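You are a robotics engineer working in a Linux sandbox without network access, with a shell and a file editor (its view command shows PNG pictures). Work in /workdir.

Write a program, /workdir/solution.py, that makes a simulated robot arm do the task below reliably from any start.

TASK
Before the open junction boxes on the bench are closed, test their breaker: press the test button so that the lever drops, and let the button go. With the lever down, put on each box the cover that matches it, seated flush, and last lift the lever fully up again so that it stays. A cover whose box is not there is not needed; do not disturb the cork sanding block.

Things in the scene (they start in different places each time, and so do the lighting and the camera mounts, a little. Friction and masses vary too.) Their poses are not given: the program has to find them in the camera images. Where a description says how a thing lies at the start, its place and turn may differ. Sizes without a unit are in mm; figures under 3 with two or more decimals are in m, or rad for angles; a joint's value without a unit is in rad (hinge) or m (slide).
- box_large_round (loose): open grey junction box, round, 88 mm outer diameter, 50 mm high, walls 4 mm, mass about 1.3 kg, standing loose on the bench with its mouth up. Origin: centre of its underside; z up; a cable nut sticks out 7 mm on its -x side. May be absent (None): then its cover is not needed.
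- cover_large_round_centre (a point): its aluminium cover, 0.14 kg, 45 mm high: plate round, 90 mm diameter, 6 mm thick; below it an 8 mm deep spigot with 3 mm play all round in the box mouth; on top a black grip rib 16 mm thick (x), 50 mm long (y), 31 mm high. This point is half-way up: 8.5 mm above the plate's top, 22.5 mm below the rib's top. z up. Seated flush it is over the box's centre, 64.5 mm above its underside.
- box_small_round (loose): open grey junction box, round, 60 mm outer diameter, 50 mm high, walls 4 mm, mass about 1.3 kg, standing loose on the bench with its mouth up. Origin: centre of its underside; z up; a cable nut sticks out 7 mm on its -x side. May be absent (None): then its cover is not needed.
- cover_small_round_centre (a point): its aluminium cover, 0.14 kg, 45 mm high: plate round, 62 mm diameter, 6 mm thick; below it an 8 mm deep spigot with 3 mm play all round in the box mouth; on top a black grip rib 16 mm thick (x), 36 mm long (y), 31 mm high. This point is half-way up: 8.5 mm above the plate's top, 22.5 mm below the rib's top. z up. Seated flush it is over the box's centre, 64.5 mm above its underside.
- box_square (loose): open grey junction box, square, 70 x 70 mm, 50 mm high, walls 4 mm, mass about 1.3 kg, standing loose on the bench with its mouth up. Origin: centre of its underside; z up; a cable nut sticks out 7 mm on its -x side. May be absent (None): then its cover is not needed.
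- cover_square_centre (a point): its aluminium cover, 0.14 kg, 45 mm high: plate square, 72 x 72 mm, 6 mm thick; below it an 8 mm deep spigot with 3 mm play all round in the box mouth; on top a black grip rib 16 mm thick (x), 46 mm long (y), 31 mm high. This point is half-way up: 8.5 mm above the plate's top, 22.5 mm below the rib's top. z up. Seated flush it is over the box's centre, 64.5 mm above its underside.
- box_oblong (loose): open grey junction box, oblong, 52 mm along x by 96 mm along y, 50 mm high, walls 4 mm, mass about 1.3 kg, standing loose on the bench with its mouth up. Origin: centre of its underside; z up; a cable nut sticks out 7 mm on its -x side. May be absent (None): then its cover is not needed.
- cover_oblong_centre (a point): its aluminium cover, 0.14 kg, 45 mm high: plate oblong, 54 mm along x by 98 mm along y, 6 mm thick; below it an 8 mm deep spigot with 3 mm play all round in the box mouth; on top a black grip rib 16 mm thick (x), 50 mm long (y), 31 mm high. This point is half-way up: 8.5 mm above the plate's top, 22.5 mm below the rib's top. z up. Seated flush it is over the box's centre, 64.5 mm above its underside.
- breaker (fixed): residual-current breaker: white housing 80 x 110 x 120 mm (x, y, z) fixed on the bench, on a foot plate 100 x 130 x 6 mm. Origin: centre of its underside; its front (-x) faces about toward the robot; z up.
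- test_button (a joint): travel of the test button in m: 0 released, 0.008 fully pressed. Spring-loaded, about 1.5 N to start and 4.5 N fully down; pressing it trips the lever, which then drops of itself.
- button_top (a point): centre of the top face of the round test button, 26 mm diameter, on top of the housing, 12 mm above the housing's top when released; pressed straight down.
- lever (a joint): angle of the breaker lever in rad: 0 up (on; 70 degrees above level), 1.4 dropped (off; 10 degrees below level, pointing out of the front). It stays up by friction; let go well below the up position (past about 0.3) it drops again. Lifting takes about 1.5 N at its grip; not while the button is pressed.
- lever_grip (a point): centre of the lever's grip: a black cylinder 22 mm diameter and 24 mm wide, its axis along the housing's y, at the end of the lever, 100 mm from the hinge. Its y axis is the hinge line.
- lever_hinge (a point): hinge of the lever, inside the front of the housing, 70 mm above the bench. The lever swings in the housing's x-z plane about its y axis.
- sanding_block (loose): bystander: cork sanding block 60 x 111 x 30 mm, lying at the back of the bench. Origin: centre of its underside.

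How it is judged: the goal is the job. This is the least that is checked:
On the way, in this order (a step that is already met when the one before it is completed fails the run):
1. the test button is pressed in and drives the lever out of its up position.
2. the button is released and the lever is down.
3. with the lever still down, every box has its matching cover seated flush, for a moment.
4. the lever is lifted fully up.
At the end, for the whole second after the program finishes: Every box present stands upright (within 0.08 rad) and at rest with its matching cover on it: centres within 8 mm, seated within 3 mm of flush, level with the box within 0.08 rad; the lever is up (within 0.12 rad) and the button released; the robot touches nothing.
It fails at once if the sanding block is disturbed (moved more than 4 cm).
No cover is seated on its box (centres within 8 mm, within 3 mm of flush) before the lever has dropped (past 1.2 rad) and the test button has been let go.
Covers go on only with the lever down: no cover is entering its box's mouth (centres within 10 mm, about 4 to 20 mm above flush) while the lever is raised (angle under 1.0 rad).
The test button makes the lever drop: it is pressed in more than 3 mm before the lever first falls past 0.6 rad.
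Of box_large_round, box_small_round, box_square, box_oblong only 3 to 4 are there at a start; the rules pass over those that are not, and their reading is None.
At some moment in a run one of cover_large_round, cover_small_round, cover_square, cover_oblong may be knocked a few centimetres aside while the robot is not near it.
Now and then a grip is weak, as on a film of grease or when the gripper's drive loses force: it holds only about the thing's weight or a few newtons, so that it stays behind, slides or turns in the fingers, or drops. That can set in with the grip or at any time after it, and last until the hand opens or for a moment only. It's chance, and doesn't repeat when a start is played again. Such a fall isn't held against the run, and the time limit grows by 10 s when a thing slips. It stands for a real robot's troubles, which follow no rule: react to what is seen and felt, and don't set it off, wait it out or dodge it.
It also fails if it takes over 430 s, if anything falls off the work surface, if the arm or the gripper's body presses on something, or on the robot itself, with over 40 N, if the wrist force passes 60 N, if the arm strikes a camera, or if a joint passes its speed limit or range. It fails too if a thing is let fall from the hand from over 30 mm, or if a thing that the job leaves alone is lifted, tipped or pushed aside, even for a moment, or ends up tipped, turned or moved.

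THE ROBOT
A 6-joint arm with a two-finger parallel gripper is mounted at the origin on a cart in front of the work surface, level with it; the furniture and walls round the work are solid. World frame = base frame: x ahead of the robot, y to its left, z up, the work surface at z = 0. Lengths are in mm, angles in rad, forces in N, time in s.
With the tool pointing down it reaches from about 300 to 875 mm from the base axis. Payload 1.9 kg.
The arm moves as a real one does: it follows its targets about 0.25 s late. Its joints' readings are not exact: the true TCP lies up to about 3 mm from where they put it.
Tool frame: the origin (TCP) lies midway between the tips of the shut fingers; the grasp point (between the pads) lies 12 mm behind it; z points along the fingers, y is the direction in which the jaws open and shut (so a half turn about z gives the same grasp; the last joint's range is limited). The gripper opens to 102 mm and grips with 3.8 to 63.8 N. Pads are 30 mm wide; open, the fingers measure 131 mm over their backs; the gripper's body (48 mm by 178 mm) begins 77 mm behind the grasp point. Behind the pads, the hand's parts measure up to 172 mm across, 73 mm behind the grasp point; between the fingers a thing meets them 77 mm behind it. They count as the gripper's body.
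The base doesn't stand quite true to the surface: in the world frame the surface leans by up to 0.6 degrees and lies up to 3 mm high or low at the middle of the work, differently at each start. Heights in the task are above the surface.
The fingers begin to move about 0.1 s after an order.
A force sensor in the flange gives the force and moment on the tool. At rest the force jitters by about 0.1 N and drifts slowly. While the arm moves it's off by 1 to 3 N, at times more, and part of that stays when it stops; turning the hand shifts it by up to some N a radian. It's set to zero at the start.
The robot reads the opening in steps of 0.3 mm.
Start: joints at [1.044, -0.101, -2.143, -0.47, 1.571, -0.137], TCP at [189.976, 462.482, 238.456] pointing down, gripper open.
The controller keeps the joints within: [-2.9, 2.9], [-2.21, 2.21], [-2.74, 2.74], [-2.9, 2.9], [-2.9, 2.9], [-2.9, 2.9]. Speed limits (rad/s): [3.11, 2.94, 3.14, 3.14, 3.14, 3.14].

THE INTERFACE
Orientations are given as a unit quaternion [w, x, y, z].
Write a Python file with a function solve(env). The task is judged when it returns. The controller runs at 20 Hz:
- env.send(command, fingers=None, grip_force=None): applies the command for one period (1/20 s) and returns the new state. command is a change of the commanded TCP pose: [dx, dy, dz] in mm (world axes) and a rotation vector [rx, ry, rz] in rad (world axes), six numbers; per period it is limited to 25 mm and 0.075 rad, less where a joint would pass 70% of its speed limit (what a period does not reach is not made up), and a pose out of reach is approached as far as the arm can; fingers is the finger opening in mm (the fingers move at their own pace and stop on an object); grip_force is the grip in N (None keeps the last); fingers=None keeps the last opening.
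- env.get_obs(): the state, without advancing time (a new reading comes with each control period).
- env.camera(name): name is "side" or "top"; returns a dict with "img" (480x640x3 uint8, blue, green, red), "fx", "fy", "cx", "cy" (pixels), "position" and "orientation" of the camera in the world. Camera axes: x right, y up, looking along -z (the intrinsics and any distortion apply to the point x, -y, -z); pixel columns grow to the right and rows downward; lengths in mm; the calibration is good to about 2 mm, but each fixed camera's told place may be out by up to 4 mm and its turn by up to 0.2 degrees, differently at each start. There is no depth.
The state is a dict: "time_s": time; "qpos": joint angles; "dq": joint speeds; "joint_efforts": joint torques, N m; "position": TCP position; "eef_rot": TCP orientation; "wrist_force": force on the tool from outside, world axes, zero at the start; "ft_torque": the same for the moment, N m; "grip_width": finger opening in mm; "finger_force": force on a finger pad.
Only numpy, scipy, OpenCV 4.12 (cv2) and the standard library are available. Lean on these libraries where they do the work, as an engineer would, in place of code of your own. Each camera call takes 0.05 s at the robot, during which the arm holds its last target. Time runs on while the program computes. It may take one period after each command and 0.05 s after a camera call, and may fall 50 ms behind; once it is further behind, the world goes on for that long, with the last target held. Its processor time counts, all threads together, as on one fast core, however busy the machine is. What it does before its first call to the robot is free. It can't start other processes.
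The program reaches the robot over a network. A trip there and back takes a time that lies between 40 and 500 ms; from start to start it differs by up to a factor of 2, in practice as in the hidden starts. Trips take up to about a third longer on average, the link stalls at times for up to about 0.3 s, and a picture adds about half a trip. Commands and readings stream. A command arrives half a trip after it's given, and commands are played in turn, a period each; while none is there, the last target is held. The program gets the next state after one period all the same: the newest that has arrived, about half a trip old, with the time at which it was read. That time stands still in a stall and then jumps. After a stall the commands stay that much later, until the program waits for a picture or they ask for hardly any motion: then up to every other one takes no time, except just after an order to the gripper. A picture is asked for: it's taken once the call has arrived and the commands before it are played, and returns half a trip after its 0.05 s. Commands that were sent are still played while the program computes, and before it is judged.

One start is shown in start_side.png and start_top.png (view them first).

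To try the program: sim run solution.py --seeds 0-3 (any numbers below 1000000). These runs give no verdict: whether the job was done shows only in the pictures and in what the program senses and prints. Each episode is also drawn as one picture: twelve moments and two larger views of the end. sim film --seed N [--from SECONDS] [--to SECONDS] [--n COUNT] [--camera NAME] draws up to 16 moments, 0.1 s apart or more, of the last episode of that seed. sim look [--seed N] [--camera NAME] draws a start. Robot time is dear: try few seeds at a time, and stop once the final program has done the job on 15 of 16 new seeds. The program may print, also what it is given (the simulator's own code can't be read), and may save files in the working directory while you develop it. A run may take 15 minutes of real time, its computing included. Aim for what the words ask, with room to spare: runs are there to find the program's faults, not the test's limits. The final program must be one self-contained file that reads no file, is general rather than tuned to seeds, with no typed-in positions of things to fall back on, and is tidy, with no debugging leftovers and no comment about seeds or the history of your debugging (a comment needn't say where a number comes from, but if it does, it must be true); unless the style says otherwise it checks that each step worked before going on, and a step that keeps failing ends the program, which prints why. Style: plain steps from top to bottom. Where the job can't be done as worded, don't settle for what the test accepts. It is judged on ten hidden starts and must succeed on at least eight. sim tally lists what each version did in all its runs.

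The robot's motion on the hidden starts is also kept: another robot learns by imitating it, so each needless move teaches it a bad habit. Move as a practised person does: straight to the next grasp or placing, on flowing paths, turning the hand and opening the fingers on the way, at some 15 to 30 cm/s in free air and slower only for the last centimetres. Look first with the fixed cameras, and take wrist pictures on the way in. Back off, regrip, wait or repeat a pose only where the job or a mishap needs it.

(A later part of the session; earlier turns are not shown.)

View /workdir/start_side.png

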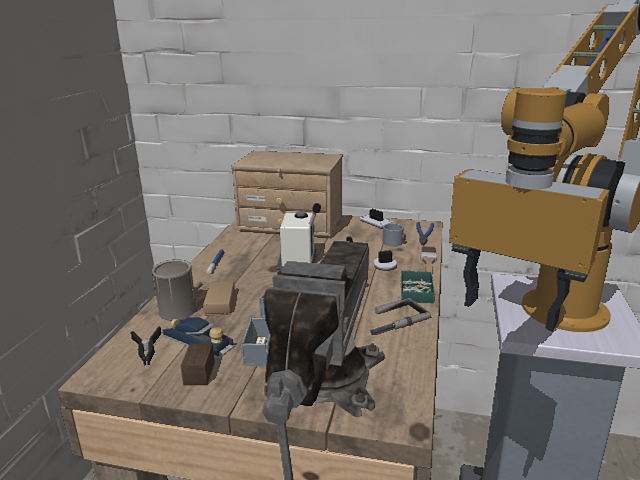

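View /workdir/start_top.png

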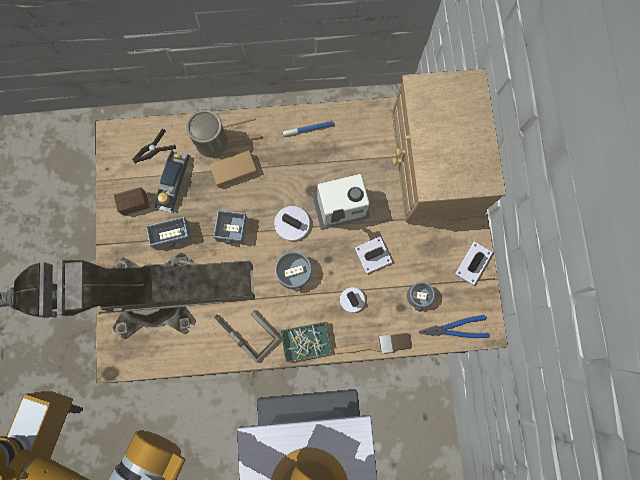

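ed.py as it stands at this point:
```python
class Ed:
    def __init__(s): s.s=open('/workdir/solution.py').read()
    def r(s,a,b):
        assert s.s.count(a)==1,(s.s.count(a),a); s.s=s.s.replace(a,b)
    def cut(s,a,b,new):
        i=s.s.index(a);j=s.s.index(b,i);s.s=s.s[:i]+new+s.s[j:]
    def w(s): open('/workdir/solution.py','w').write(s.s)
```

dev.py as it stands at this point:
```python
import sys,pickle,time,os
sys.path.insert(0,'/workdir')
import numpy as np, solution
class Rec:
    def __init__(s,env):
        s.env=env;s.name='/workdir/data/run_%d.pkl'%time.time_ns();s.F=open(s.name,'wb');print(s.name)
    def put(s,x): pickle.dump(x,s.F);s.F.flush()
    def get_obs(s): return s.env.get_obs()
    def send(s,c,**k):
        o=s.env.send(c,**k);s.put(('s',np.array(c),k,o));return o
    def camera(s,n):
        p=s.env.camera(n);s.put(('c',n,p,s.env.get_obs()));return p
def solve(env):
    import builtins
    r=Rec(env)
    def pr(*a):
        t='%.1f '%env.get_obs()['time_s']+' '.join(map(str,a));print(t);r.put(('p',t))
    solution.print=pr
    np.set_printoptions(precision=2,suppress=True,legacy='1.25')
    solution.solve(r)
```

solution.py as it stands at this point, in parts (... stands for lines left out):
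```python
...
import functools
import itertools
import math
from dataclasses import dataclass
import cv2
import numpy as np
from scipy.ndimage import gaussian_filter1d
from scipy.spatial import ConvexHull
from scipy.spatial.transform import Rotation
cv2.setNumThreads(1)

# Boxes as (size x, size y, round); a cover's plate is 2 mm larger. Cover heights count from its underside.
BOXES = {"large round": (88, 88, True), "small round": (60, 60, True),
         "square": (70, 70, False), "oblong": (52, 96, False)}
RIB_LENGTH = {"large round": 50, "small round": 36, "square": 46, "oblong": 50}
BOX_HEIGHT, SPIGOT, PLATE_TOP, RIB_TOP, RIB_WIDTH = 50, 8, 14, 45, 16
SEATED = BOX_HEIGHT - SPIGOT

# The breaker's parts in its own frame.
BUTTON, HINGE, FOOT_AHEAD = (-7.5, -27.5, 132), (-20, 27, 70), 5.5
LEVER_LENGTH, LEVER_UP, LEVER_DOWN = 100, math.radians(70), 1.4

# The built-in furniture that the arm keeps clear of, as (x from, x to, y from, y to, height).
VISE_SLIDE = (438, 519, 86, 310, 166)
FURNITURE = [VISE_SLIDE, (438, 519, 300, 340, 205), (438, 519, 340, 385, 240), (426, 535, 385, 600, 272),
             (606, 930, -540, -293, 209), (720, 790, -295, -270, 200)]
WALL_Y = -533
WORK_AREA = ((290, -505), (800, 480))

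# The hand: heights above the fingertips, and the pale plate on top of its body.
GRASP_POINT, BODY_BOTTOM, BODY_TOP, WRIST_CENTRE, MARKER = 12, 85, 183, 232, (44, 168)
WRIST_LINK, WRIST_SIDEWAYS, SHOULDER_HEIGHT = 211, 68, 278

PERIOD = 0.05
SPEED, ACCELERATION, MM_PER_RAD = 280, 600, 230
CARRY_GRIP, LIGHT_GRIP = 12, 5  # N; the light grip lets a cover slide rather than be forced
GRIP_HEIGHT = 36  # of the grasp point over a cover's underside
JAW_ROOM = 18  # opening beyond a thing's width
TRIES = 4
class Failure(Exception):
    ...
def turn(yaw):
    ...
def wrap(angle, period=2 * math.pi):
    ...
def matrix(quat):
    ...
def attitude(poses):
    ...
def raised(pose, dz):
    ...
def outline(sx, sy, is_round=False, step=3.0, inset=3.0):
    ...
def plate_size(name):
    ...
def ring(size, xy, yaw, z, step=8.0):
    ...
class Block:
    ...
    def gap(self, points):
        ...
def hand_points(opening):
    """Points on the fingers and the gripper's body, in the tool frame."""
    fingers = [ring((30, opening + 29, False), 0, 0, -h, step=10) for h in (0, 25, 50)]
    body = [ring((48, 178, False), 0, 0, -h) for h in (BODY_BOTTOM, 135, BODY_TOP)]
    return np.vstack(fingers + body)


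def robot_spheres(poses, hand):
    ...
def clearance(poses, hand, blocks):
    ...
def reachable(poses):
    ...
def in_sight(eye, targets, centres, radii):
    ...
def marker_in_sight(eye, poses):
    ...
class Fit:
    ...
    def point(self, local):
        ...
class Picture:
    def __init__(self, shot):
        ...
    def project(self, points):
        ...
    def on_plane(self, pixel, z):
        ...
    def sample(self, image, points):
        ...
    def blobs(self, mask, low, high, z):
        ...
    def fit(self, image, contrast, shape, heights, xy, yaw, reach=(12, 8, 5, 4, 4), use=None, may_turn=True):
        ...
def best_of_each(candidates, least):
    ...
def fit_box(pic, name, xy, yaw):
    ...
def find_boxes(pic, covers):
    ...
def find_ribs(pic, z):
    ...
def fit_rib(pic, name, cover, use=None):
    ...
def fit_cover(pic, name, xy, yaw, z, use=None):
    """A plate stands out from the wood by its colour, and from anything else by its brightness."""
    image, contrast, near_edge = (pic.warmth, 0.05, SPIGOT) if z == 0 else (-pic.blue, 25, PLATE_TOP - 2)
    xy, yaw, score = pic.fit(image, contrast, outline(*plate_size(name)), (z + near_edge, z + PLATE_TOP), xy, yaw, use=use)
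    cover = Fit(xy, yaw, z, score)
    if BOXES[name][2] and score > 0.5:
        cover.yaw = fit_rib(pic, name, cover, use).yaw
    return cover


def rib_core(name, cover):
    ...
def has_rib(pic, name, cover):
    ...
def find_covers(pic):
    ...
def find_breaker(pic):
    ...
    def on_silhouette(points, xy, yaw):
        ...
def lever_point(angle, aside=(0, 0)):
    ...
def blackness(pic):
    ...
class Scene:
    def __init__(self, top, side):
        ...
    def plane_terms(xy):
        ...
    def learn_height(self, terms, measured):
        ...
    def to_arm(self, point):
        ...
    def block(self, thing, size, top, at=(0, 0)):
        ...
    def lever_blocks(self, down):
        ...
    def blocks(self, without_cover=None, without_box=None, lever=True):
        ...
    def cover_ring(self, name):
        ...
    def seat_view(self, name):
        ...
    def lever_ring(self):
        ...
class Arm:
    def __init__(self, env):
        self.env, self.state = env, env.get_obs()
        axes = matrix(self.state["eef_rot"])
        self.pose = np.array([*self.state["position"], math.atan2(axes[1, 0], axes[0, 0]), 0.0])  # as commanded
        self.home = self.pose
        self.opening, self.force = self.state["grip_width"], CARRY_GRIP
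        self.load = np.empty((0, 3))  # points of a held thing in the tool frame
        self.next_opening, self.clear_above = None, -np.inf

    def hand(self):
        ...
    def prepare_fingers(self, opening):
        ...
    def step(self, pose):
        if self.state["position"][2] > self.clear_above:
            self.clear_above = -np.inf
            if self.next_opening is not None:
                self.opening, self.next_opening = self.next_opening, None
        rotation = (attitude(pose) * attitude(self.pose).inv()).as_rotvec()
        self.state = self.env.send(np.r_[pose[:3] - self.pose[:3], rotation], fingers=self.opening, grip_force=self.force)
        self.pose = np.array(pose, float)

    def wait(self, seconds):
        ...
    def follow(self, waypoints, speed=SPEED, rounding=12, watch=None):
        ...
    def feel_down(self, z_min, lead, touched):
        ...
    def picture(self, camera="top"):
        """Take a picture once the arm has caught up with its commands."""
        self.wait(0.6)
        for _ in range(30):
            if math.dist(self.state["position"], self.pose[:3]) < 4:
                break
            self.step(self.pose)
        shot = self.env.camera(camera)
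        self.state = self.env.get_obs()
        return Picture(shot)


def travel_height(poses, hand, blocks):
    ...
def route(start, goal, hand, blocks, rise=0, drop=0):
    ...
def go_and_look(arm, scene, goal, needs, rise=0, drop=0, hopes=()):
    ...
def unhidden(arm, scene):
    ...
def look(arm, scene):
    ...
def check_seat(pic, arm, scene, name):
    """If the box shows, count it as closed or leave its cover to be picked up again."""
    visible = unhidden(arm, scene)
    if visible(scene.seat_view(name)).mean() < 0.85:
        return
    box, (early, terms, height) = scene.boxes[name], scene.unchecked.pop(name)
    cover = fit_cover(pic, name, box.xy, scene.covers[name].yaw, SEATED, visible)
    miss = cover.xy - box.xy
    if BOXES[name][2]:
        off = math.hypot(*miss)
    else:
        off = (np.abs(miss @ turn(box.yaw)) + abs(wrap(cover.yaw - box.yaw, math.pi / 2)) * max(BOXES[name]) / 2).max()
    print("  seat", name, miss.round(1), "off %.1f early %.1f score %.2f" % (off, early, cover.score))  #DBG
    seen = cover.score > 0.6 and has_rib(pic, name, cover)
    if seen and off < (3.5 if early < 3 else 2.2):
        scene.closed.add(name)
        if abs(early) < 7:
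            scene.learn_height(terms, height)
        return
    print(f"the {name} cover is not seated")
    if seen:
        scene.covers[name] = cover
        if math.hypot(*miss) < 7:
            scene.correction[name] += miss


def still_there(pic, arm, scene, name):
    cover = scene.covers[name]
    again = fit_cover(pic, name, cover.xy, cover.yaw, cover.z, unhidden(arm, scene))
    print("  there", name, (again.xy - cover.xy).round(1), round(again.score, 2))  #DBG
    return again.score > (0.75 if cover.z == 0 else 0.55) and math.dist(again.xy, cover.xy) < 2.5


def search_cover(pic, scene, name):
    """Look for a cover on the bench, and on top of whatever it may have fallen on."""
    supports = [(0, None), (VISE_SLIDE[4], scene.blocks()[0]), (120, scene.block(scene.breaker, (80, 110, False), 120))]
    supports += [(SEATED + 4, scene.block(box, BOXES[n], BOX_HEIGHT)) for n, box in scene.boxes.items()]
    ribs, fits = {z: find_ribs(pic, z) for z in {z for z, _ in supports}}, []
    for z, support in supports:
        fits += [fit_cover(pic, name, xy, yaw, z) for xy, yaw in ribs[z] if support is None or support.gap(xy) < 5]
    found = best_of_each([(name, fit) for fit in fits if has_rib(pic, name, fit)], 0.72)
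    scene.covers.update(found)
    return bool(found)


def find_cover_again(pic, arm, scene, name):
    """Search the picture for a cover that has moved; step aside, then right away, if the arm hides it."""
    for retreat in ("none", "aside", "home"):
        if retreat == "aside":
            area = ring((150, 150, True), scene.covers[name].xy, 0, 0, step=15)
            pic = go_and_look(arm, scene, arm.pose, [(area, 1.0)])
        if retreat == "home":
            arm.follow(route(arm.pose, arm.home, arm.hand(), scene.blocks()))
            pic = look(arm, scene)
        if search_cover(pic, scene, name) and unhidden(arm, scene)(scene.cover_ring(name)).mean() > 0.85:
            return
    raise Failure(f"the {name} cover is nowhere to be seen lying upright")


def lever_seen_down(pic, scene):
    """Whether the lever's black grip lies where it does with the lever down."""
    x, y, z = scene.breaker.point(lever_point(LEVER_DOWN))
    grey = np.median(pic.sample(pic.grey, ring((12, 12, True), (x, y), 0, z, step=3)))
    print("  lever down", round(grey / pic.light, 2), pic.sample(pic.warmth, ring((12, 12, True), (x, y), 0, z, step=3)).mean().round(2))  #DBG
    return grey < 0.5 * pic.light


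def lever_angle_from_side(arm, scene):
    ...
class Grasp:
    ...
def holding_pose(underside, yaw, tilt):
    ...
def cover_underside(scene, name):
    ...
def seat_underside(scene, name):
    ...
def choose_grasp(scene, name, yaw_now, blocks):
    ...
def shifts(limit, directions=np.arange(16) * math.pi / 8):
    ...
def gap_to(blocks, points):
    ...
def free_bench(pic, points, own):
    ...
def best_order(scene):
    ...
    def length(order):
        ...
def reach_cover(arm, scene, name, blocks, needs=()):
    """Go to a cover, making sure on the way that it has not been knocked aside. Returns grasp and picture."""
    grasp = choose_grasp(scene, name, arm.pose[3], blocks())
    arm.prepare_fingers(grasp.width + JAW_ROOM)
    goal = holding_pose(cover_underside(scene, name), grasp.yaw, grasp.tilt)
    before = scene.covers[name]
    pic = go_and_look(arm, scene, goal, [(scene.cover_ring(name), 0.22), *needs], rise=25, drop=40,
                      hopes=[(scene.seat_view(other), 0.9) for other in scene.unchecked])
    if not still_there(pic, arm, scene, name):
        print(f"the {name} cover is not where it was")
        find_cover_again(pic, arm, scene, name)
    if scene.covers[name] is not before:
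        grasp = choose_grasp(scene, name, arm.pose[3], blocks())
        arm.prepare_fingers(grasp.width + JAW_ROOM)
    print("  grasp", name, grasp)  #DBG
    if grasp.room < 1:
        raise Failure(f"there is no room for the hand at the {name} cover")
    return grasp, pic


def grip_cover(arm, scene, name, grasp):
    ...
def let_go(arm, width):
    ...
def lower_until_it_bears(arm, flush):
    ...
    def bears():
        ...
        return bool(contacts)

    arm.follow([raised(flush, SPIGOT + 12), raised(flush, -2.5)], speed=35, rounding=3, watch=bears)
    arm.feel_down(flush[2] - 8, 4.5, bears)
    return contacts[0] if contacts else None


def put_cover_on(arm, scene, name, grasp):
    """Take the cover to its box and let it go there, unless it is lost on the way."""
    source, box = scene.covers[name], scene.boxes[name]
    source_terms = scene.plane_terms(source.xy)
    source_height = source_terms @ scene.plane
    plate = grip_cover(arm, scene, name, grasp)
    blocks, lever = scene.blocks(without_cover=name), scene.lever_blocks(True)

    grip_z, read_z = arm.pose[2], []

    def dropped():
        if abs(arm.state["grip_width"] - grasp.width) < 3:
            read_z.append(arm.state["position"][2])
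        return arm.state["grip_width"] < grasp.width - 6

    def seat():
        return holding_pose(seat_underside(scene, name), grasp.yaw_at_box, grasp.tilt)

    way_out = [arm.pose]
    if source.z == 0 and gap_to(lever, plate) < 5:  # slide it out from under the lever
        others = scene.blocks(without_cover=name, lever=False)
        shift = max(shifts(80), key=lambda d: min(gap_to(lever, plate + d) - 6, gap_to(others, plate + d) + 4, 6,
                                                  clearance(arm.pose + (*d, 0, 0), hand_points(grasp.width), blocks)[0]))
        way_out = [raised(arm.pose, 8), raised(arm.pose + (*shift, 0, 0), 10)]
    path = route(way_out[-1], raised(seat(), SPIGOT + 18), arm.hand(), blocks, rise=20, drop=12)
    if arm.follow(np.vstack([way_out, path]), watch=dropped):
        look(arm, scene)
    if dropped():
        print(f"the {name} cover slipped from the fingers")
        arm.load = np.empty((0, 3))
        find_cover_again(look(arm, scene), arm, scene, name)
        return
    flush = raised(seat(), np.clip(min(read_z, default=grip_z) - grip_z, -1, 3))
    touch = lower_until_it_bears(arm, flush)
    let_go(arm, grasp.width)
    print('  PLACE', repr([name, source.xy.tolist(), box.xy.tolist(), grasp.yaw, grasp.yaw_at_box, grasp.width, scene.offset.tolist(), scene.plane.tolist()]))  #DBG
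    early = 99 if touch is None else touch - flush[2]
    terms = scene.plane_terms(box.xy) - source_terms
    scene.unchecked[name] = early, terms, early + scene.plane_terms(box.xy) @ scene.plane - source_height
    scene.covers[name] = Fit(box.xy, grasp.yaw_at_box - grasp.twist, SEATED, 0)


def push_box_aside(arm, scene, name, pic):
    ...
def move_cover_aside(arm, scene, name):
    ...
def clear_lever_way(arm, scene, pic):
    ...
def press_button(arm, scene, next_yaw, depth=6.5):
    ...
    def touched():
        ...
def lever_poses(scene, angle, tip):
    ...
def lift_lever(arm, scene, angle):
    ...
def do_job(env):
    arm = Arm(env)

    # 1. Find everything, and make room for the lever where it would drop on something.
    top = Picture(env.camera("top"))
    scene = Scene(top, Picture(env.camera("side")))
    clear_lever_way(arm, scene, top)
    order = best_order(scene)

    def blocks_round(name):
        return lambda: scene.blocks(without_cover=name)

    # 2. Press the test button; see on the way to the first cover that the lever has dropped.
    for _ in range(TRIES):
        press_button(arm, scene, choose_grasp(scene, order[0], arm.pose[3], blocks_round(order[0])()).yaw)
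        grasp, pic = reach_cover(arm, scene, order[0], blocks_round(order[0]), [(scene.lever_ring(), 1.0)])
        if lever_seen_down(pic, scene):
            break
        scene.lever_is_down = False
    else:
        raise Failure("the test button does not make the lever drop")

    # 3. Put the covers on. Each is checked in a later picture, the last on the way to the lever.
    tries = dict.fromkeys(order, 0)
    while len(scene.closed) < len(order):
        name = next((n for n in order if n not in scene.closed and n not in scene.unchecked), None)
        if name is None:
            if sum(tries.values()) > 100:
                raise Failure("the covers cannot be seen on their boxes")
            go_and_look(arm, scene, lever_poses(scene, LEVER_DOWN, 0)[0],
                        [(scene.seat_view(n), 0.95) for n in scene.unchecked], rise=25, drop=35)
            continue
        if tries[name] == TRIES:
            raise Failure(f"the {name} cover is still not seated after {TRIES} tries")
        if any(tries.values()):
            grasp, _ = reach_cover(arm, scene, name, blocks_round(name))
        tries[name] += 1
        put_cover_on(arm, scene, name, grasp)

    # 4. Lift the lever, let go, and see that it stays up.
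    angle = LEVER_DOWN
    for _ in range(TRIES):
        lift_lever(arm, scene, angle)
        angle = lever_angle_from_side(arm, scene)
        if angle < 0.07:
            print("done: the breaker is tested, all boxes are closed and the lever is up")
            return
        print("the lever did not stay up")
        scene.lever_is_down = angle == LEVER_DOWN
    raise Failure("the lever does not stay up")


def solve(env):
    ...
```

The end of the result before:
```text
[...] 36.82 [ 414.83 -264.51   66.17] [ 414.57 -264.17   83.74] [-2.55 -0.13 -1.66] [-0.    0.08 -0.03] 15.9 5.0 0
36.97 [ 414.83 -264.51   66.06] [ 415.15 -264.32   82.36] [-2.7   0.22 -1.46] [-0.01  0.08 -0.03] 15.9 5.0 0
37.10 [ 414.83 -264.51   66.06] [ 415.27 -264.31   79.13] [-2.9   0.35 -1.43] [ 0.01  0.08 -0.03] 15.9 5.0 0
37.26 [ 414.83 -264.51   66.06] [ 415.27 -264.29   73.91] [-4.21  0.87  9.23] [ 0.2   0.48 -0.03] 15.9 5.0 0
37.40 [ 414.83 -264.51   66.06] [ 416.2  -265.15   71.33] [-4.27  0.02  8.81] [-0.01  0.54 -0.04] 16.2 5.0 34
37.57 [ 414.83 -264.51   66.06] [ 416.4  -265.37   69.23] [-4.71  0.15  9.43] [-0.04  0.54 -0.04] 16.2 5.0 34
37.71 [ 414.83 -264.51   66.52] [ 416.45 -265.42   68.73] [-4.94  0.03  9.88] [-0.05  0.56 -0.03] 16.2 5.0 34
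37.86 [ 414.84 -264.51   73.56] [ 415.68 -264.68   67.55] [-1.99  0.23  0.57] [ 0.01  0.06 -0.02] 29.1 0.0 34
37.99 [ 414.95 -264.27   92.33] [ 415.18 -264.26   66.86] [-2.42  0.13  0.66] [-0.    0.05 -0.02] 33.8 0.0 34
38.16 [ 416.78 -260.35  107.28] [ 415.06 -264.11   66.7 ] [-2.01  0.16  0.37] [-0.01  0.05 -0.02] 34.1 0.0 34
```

```bash
cd /workdir; python3 - <<'E'
from ed import *
e=Ed()
e.r("12, 85, 183, 232","12, 85, 187.5, 232")
e.r("    return np.vstack(fingers + body)","    return np.vstack([*fingers, *body, ring((16, 146, False), 0, 0, -BODY_TOP, step=12)])")
e.r("    image, contrast, near_edge = (pic.warmth, 0.05, SPIGOT) if z == 0 else (-pic.blue, 25, PLATE_TOP - 2)\n",
'''    image, contrast, near_edge = pic.warmth, 0.05, SPIGOT
    if z > 0:
        image = 5 * np.clip(pic.warmth - pic.wood + 0.13, 0, 0.13) - np.log(pic.blue + 20)
        contrast, near_edge = 0.15, PLATE_TOP - 2
''')
e.r("self.pose[:3]) < 4:","self.pose[:3]) < 7:")
e.r("if abs(early) < 7:","if abs(early) < 4.5:")
e.r("        scene.covers[name] = cover\n","        scene.covers[name] = Fit(cover.xy, cover.yaw, ON_RIM, cover.score)\n")
e.r("SEATED = BOX_HEIGHT - SPIGOT\n","SEATED = BOX_HEIGHT - SPIGOT\nON_RIM = SEATED + SPIGOT / 2  # a cover that lies on a box but not in it\n")
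e.r("(SEATED + 4, scene","(ON_RIM, scene")
e.cut("def still_there","def lever_seen_down",'''def still_there(pic, arm, scene, name):
    cover, visible = scene.covers[name], unhidden(arm, scene)
    again = fit_cover(pic, name, cover.xy, cover.yaw, cover.z, visible)
    print("  there", name, (again.xy - cover.xy).round(1), round(again.score, 2))  #DBG
    return again.score > 0.7 and math.dist(again.xy, cover.xy) < 2.5 and (cover.z == 0 or has_rib(pic, name, again))


def search_cover(pic, arm, scene, name):
    """Look for a cover on the bench, and on top of whatever it may have fallen on."""
    visible = unhidden(arm, scene)
    supports = [(0, None), (VISE_SLIDE[4], scene.blocks()[0]), (120, scene.block(scene.breaker, (80, 110, False), 120))]
    supports += [(ON_RIM, scene.block(box, BOXES[n], BOX_HEIGHT)) for n, box in scene.boxes.items() if n not in scene.closed]
    ribs = {z: find_ribs(pic, z) for z in {z for z, _ in supports}}
    fits = [fit_cover(pic, name, xy, yaw, z, visible) for z, support in supports for xy, yaw in ribs[z]
            if support is None or support.gap(xy) < 5]
    found = best_of_each([(name, fit) for fit in fits if has_rib(pic, name, fit)
                          and visible(ring(plate_size(name), fit.xy, fit.yaw, fit.z + PLATE_TOP)).mean() > 0.65], 0.7)
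    print("  search", name, found)  #DBG
    scene.covers.update(found)
    return bool(found)


def find_cover_again(pic, arm, scene, name):
    """Search the picture for a cover that has moved; step aside, then right away, if the arm hides it."""
    if search_cover(pic, arm, scene, name):
        return
    area = ring((150, 150, True), scene.covers[name].xy, 0, 0, step=15)
    if search_cover(go_and_look(arm, scene, arm.pose, [(area, 1.0)]), arm, scene, name):
        return
    arm.follow(route(arm.pose, arm.home, arm.hand(), scene.blocks()))
    if not search_cover(look(arm, scene), arm, scene, name):
        raise Failure(f"the {name} cover is nowhere to be seen lying upright")


''')
e.r('''    pic = go_and_look(arm, scene, goal, [(scene.cover_ring(name), 0.22), *needs], rise=25, drop=40,
                      hopes=[(scene.seat_view(other), 0.9) for other in scene.unchecked])
''','''    view = (scene.cover_ring(name), 0.22) if before.z == 0 else (scene.seat_view(name), 0.95)
    pic = arm.last_picture
    if pic is None or math.dist(arm.pose[:2], goal[:2]) > 200 or unhidden(arm, scene)(view[0]).mean() < view[1]:
        pic = go_and_look(arm, scene, goal, [view, *needs], rise=25, drop=40,
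                          hopes=[(scene.seat_view(other), 0.9) for other in scene.unchecked])
''')
e.r("        self.pose = np.array(pose, float)\n","        self.pose, self.last_picture = np.array(pose, float), None\n")
e.r("        return Picture(shot)\n","        self.last_picture = Picture(shot)\n        return self.last_picture\n")
e.r("        self.next_opening, self.clear_above = None, -np.inf\n","        self.next_opening, self.clear_above = None, -np.inf\n        self.last_picture = None  # kept until the arm is next commanded\n")
e.r('''    if arm.follow(np.vstack([way_out, path]), watch=dropped):
        look(arm, scene)
''','''    arm.follow(np.vstack([way_out, path]), watch=dropped)
    pic = look(arm, scene)
''')
e.r("find_cover_again(look(arm, scene), arm, scene, name)","find_cover_again(pic, arm, scene, name)")
e.r('''    if dropped():
        print''','''    if dropped():
        print''')
e.r('''    while len(scene.closed) < len(order):
''','''    for _ in range(2 * TRIES * len(order)):
        if len(scene.closed) == len(order):
            break
''')
e.r('''            if sum(tries.values()) > 100:
                raise Failure("the covers cannot be seen on their boxes")
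''','')
e.r('''        put_cover_on(arm, scene, name, grasp)
''','''        put_cover_on(arm, scene, name, grasp)
    else:
        raise Failure("the covers cannot be seen on their boxes")
''')
e.w()
E
mv all.txt all0.txt; for s in 16 139 41 51; do sim run dev.py --seeds $s > l$s.txt & done; wait; cat l16.txt l139.txt l41.txt l51.txt > last.txt; cat > show.sh <<'E'
cat last.txt >> all.txt; grep -v -e PLACE -e marker -e printed last.txt | sed -E 's/([0-9]\.[0-9]{2})[0-9]{3,}/\1/g; s/peaks.*\{/{/; s/twist=[^ ]* //'
E
sh show.sh
```

```text
seed 16: stopped at 69.42 s: the force at the wrist passed 60 N (69.42 s, 0.62 s of it while the program computed)
  {'wrist_N': 62.81, 'joint_speed': 0.36}
    /workdir/data/run_1799216893402919928.pkl
    1.3 the small round cover lies in the lever's way: moving it aside
    5.8   there small round [0.5 0.3] 1.0
    5.8   grasp small round Grasp(width=36, tilt=0, yaw=2.37, yaw_at_box=2.37, room=12.50)
    12.4   search small round {'small round': Fit(xy=array([497.03,  -6.71]), yaw=-0.76, z=0, score=1.0)}
    16.0   button 4.17
    19.9   there square [-0.6 -0.5] 1.0
    19.9   grasp square Grasp(width=16, tilt=0, yaw=1.62, yaw_at_box=1.75, room=57.68)
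    19.9   lever down 0.21 -0.06
    30.2   seat square [0.4 0.4] off 0.7 early 5.6 score 1.00
    30.2   there oblong [0.3 0.2] 1.0
    30.2   grasp oblong Grasp(width=16, tilt=0, yaw=1.09, yaw_at_box=1.18, room=28.31)
    41.1   there large round [ 0.2 -0.2] 1.0
    41.1   grasp large round Grasp(width=16, tilt=0, yaw=0.69, yaw_at_box=-0.08, room=22.83)
    45.8   seat oblong [ 1.2 -0.1] off 1.3 early 1.2 score 1.00
    51.0   seat large round [1.8 0.3] off 1.8 early -1.1 score 1.00
    51.0   there small round [ 0.  -0.1] 1.0
    51.0   grasp small round Grasp(width=36, tilt=0, yaw=-0.76, yaw_at_box=-0.76, room=15.73)
    60.8   seat small round [ 1.1 -0.4] off 1.2 early 0.2 score 1.00
    60.8   lever tip -11
    66.7   lever side 0.4 0.73 0.48 0.71 [-0.31 -0.01]
    66.7 the lever did not stay up
    66.7   lever tip -11
seed 16 drawn, picture: /workdir/pics/film_19_16.png
1 run
seed 139: ran (69.74 s, 0.78 s of it while the program computed)
  {'wrist_N': 11.05, 'joint_speed': 0.29}
    /workdir/data/run_1799216892894162008.pkl
    1.5 the large round box stands in the lever's way: pushing it 56 mm aside
    14.2   button 2.61
    18.4   there small round [0.2 0.6] 1.0
    18.4   grasp small round Grasp(width=36, tilt=0, yaw=-2.05, yaw_at_box=-2.05, room=36.81)
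    18.4   lever down 0.24 0.08
    28.3   there large round [0.4 0.7] 1.0
    28.3   grasp large round Grasp(width=16, tilt=0, yaw=-1.56, yaw_at_box=-1.56, room=15.96)
    33.5   seat small round [0.7 1. ] off 1.2 early 1.1 score 0.98
    38.6   seat large round [0.4 0.6] off 0.8 early -0.6 score 1.00
    38.6   there square [-0.1 -0.4] 1.0
    38.6   grasp square Grasp(width=16, tilt=0, yaw=-2.70, yaw_at_box=-1.91, room=24.05)
    48.5   seat square [0.5 0.6] off 0.9 early -0.3 score 1.00
    48.5   there oblong [0. 0.] 0.0
    48.5 the oblong cover is not where it was
    48.5   search oblong {}
    51.0   search oblong {'oblong': Fit(xy=array([ 443.14, -303.05]), yaw=-0.52, z=0, score=1.0)}
    51.0   grasp oblong Grasp(width=16, tilt=0, yaw=-2.09, yaw_at_box=-1.95, room=22.56)
    62.1   seat oblong [ 0.7 -0.8] off 1.1 early 4.6 score 1.00
    62.1   lever tip -11
    68.2   lever side 0.0 0.79 0.29 0.83 [-0.91  1.71]
    68.2 done: the breaker is tested, all boxes are closed and the lever is up
seed 139 drawn, picture: /workdir/pics/film_18_139.png
1 run
seed 41: ran (81.62 s, 0.68 s of it while the program computed)
  {'wrist_N': 9.58, 'joint_speed': 0.34}
    /workdir/data/run_1799216893465295197.pkl
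    1.0 the square cover lies in the lever's way: moving it aside
    5.5   there square [ 0.4 -0.1] 1.0
    5.5   grasp square Grasp(width=16, tilt=0, yaw=-0.33, yaw_at_box=0.20, room=37.98)
    11.5   search square {'square': Fit(xy=array([ 506.97, -193.66]), yaw=1.24, z=0, score=1.0)}
    14.6   button 5.09
    18.8   there square [0.2 0.1] 1.0
    18.8   grasp square Grasp(width=16, tilt=0, yaw=-0.32, yaw_at_box=0.20, room=11.18)
    18.8   lever down 0.36 0.05
    29.0   there small round [0.7 0.4] 1.0
    29.0   grasp small round Grasp(width=16, tilt=0, yaw=0.63, yaw_at_box=0.63, room=22.29)
    32.9   seat square [0.1 0.6] off 0.9 early -1.0 score 1.00
    32.9 the small round cover slipped from the fingers
    32.9   search small round {}
    35.0   search small round {'small round': Fit(xy=array([706.4 ,  20.19]), yaw=-0.91, z=0, score=1.0)}
    35.0   there small round [-0. -0.] 1.0
    35.0   grasp small round Grasp(width=16, tilt=0, yaw=0.65, yaw_at_box=0.65, room=22.40)
    45.4   seat small round [0.8 0.6] off 1.0 early -0.9 score 1.00
    45.4   there large round [ 0.4 -0.4] 1.0
    45.4   grasp large round Grasp(width=16, tilt=0, yaw=0.85, yaw_at_box=0.85, room=42.88)
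    57.2   seat large round [-0.7  0.1] off 0.7 early -1.5 score 1.00
    57.2   there oblong [ 0.2 -0.5] 1.0
    57.2   grasp oblong Grasp(width=16, tilt=0, yaw=0.72, yaw_at_box=-0.83, room=31.20)
    61.1 the oblong cover slipped from the fingers
    61.2   search oblong {}
    63.5   search oblong {'oblong': Fit(xy=array([464.14, -23.55]), yaw=-0.84, z=0, score=1.0)}
    63.5   there oblong [ 0. -0.] 1.0
    63.5   grasp oblong Grasp(width=16, tilt=0, yaw=0.72, yaw_at_box=-0.83, room=29.91)
    74.4   seat oblong [0.3 0.6] off 0.9 early 1.4 score 1.00
    74.4   lever tip -11
    80.2   lever side 0.0 0.59 0.24 0.58 [-6.24  3.5 ]
    80.2 done: the breaker is tested, all boxes are closed and the lever is up
seed 41 drawn, picture: /workdir/pics/film_20_41.png
1 run
seed 51: ran (50.07 s, 0.51 s of it while the program computed)
  {'wrist_N': 10.51, 'joint_speed': 0.29}
    /workdir/data/run_1799216893229291219.pkl
    6.7   button 1.95
    11.0   there square [-0.1 -0. ] 1.0
    11.0   grasp square Grasp(width=16, tilt=0, yaw=0.65, yaw_at_box=0.32, room=34.05)
    11.0   lever down 0.22 -0.04
    20.7   seat square [0.4 0.4] off 0.6 early 0.7 score 1.00
    20.7   there oblong [ 0.3 -0.4] 1.0
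    20.7   grasp oblong Grasp(width=50, tilt=0, yaw=-0.22, yaw_at_box=0.67, room=15.29)
    32.9   seat oblong [1.4 0.6] off 1.5 early 1.1 score 1.00
    32.9   there large round [ 0.2 -0.7] 1.0
    32.9   grasp large round Grasp(width=16, tilt=0, yaw=-1.30, yaw_at_box=-1.30, room=66.91)
    42.7   seat large round [1.4 0.1] off 1.4 early -1.2 score 1.00
    42.7   lever tip -11
    48.6   lever side 0.0 0.75 0.17 0.74 [-1.81  2.52]
    48.6 done: the breaker is tested, all boxes are closed and the lever is up
seed 51 drawn, picture: /workdir/pics/film_21_51.png
1 run
```

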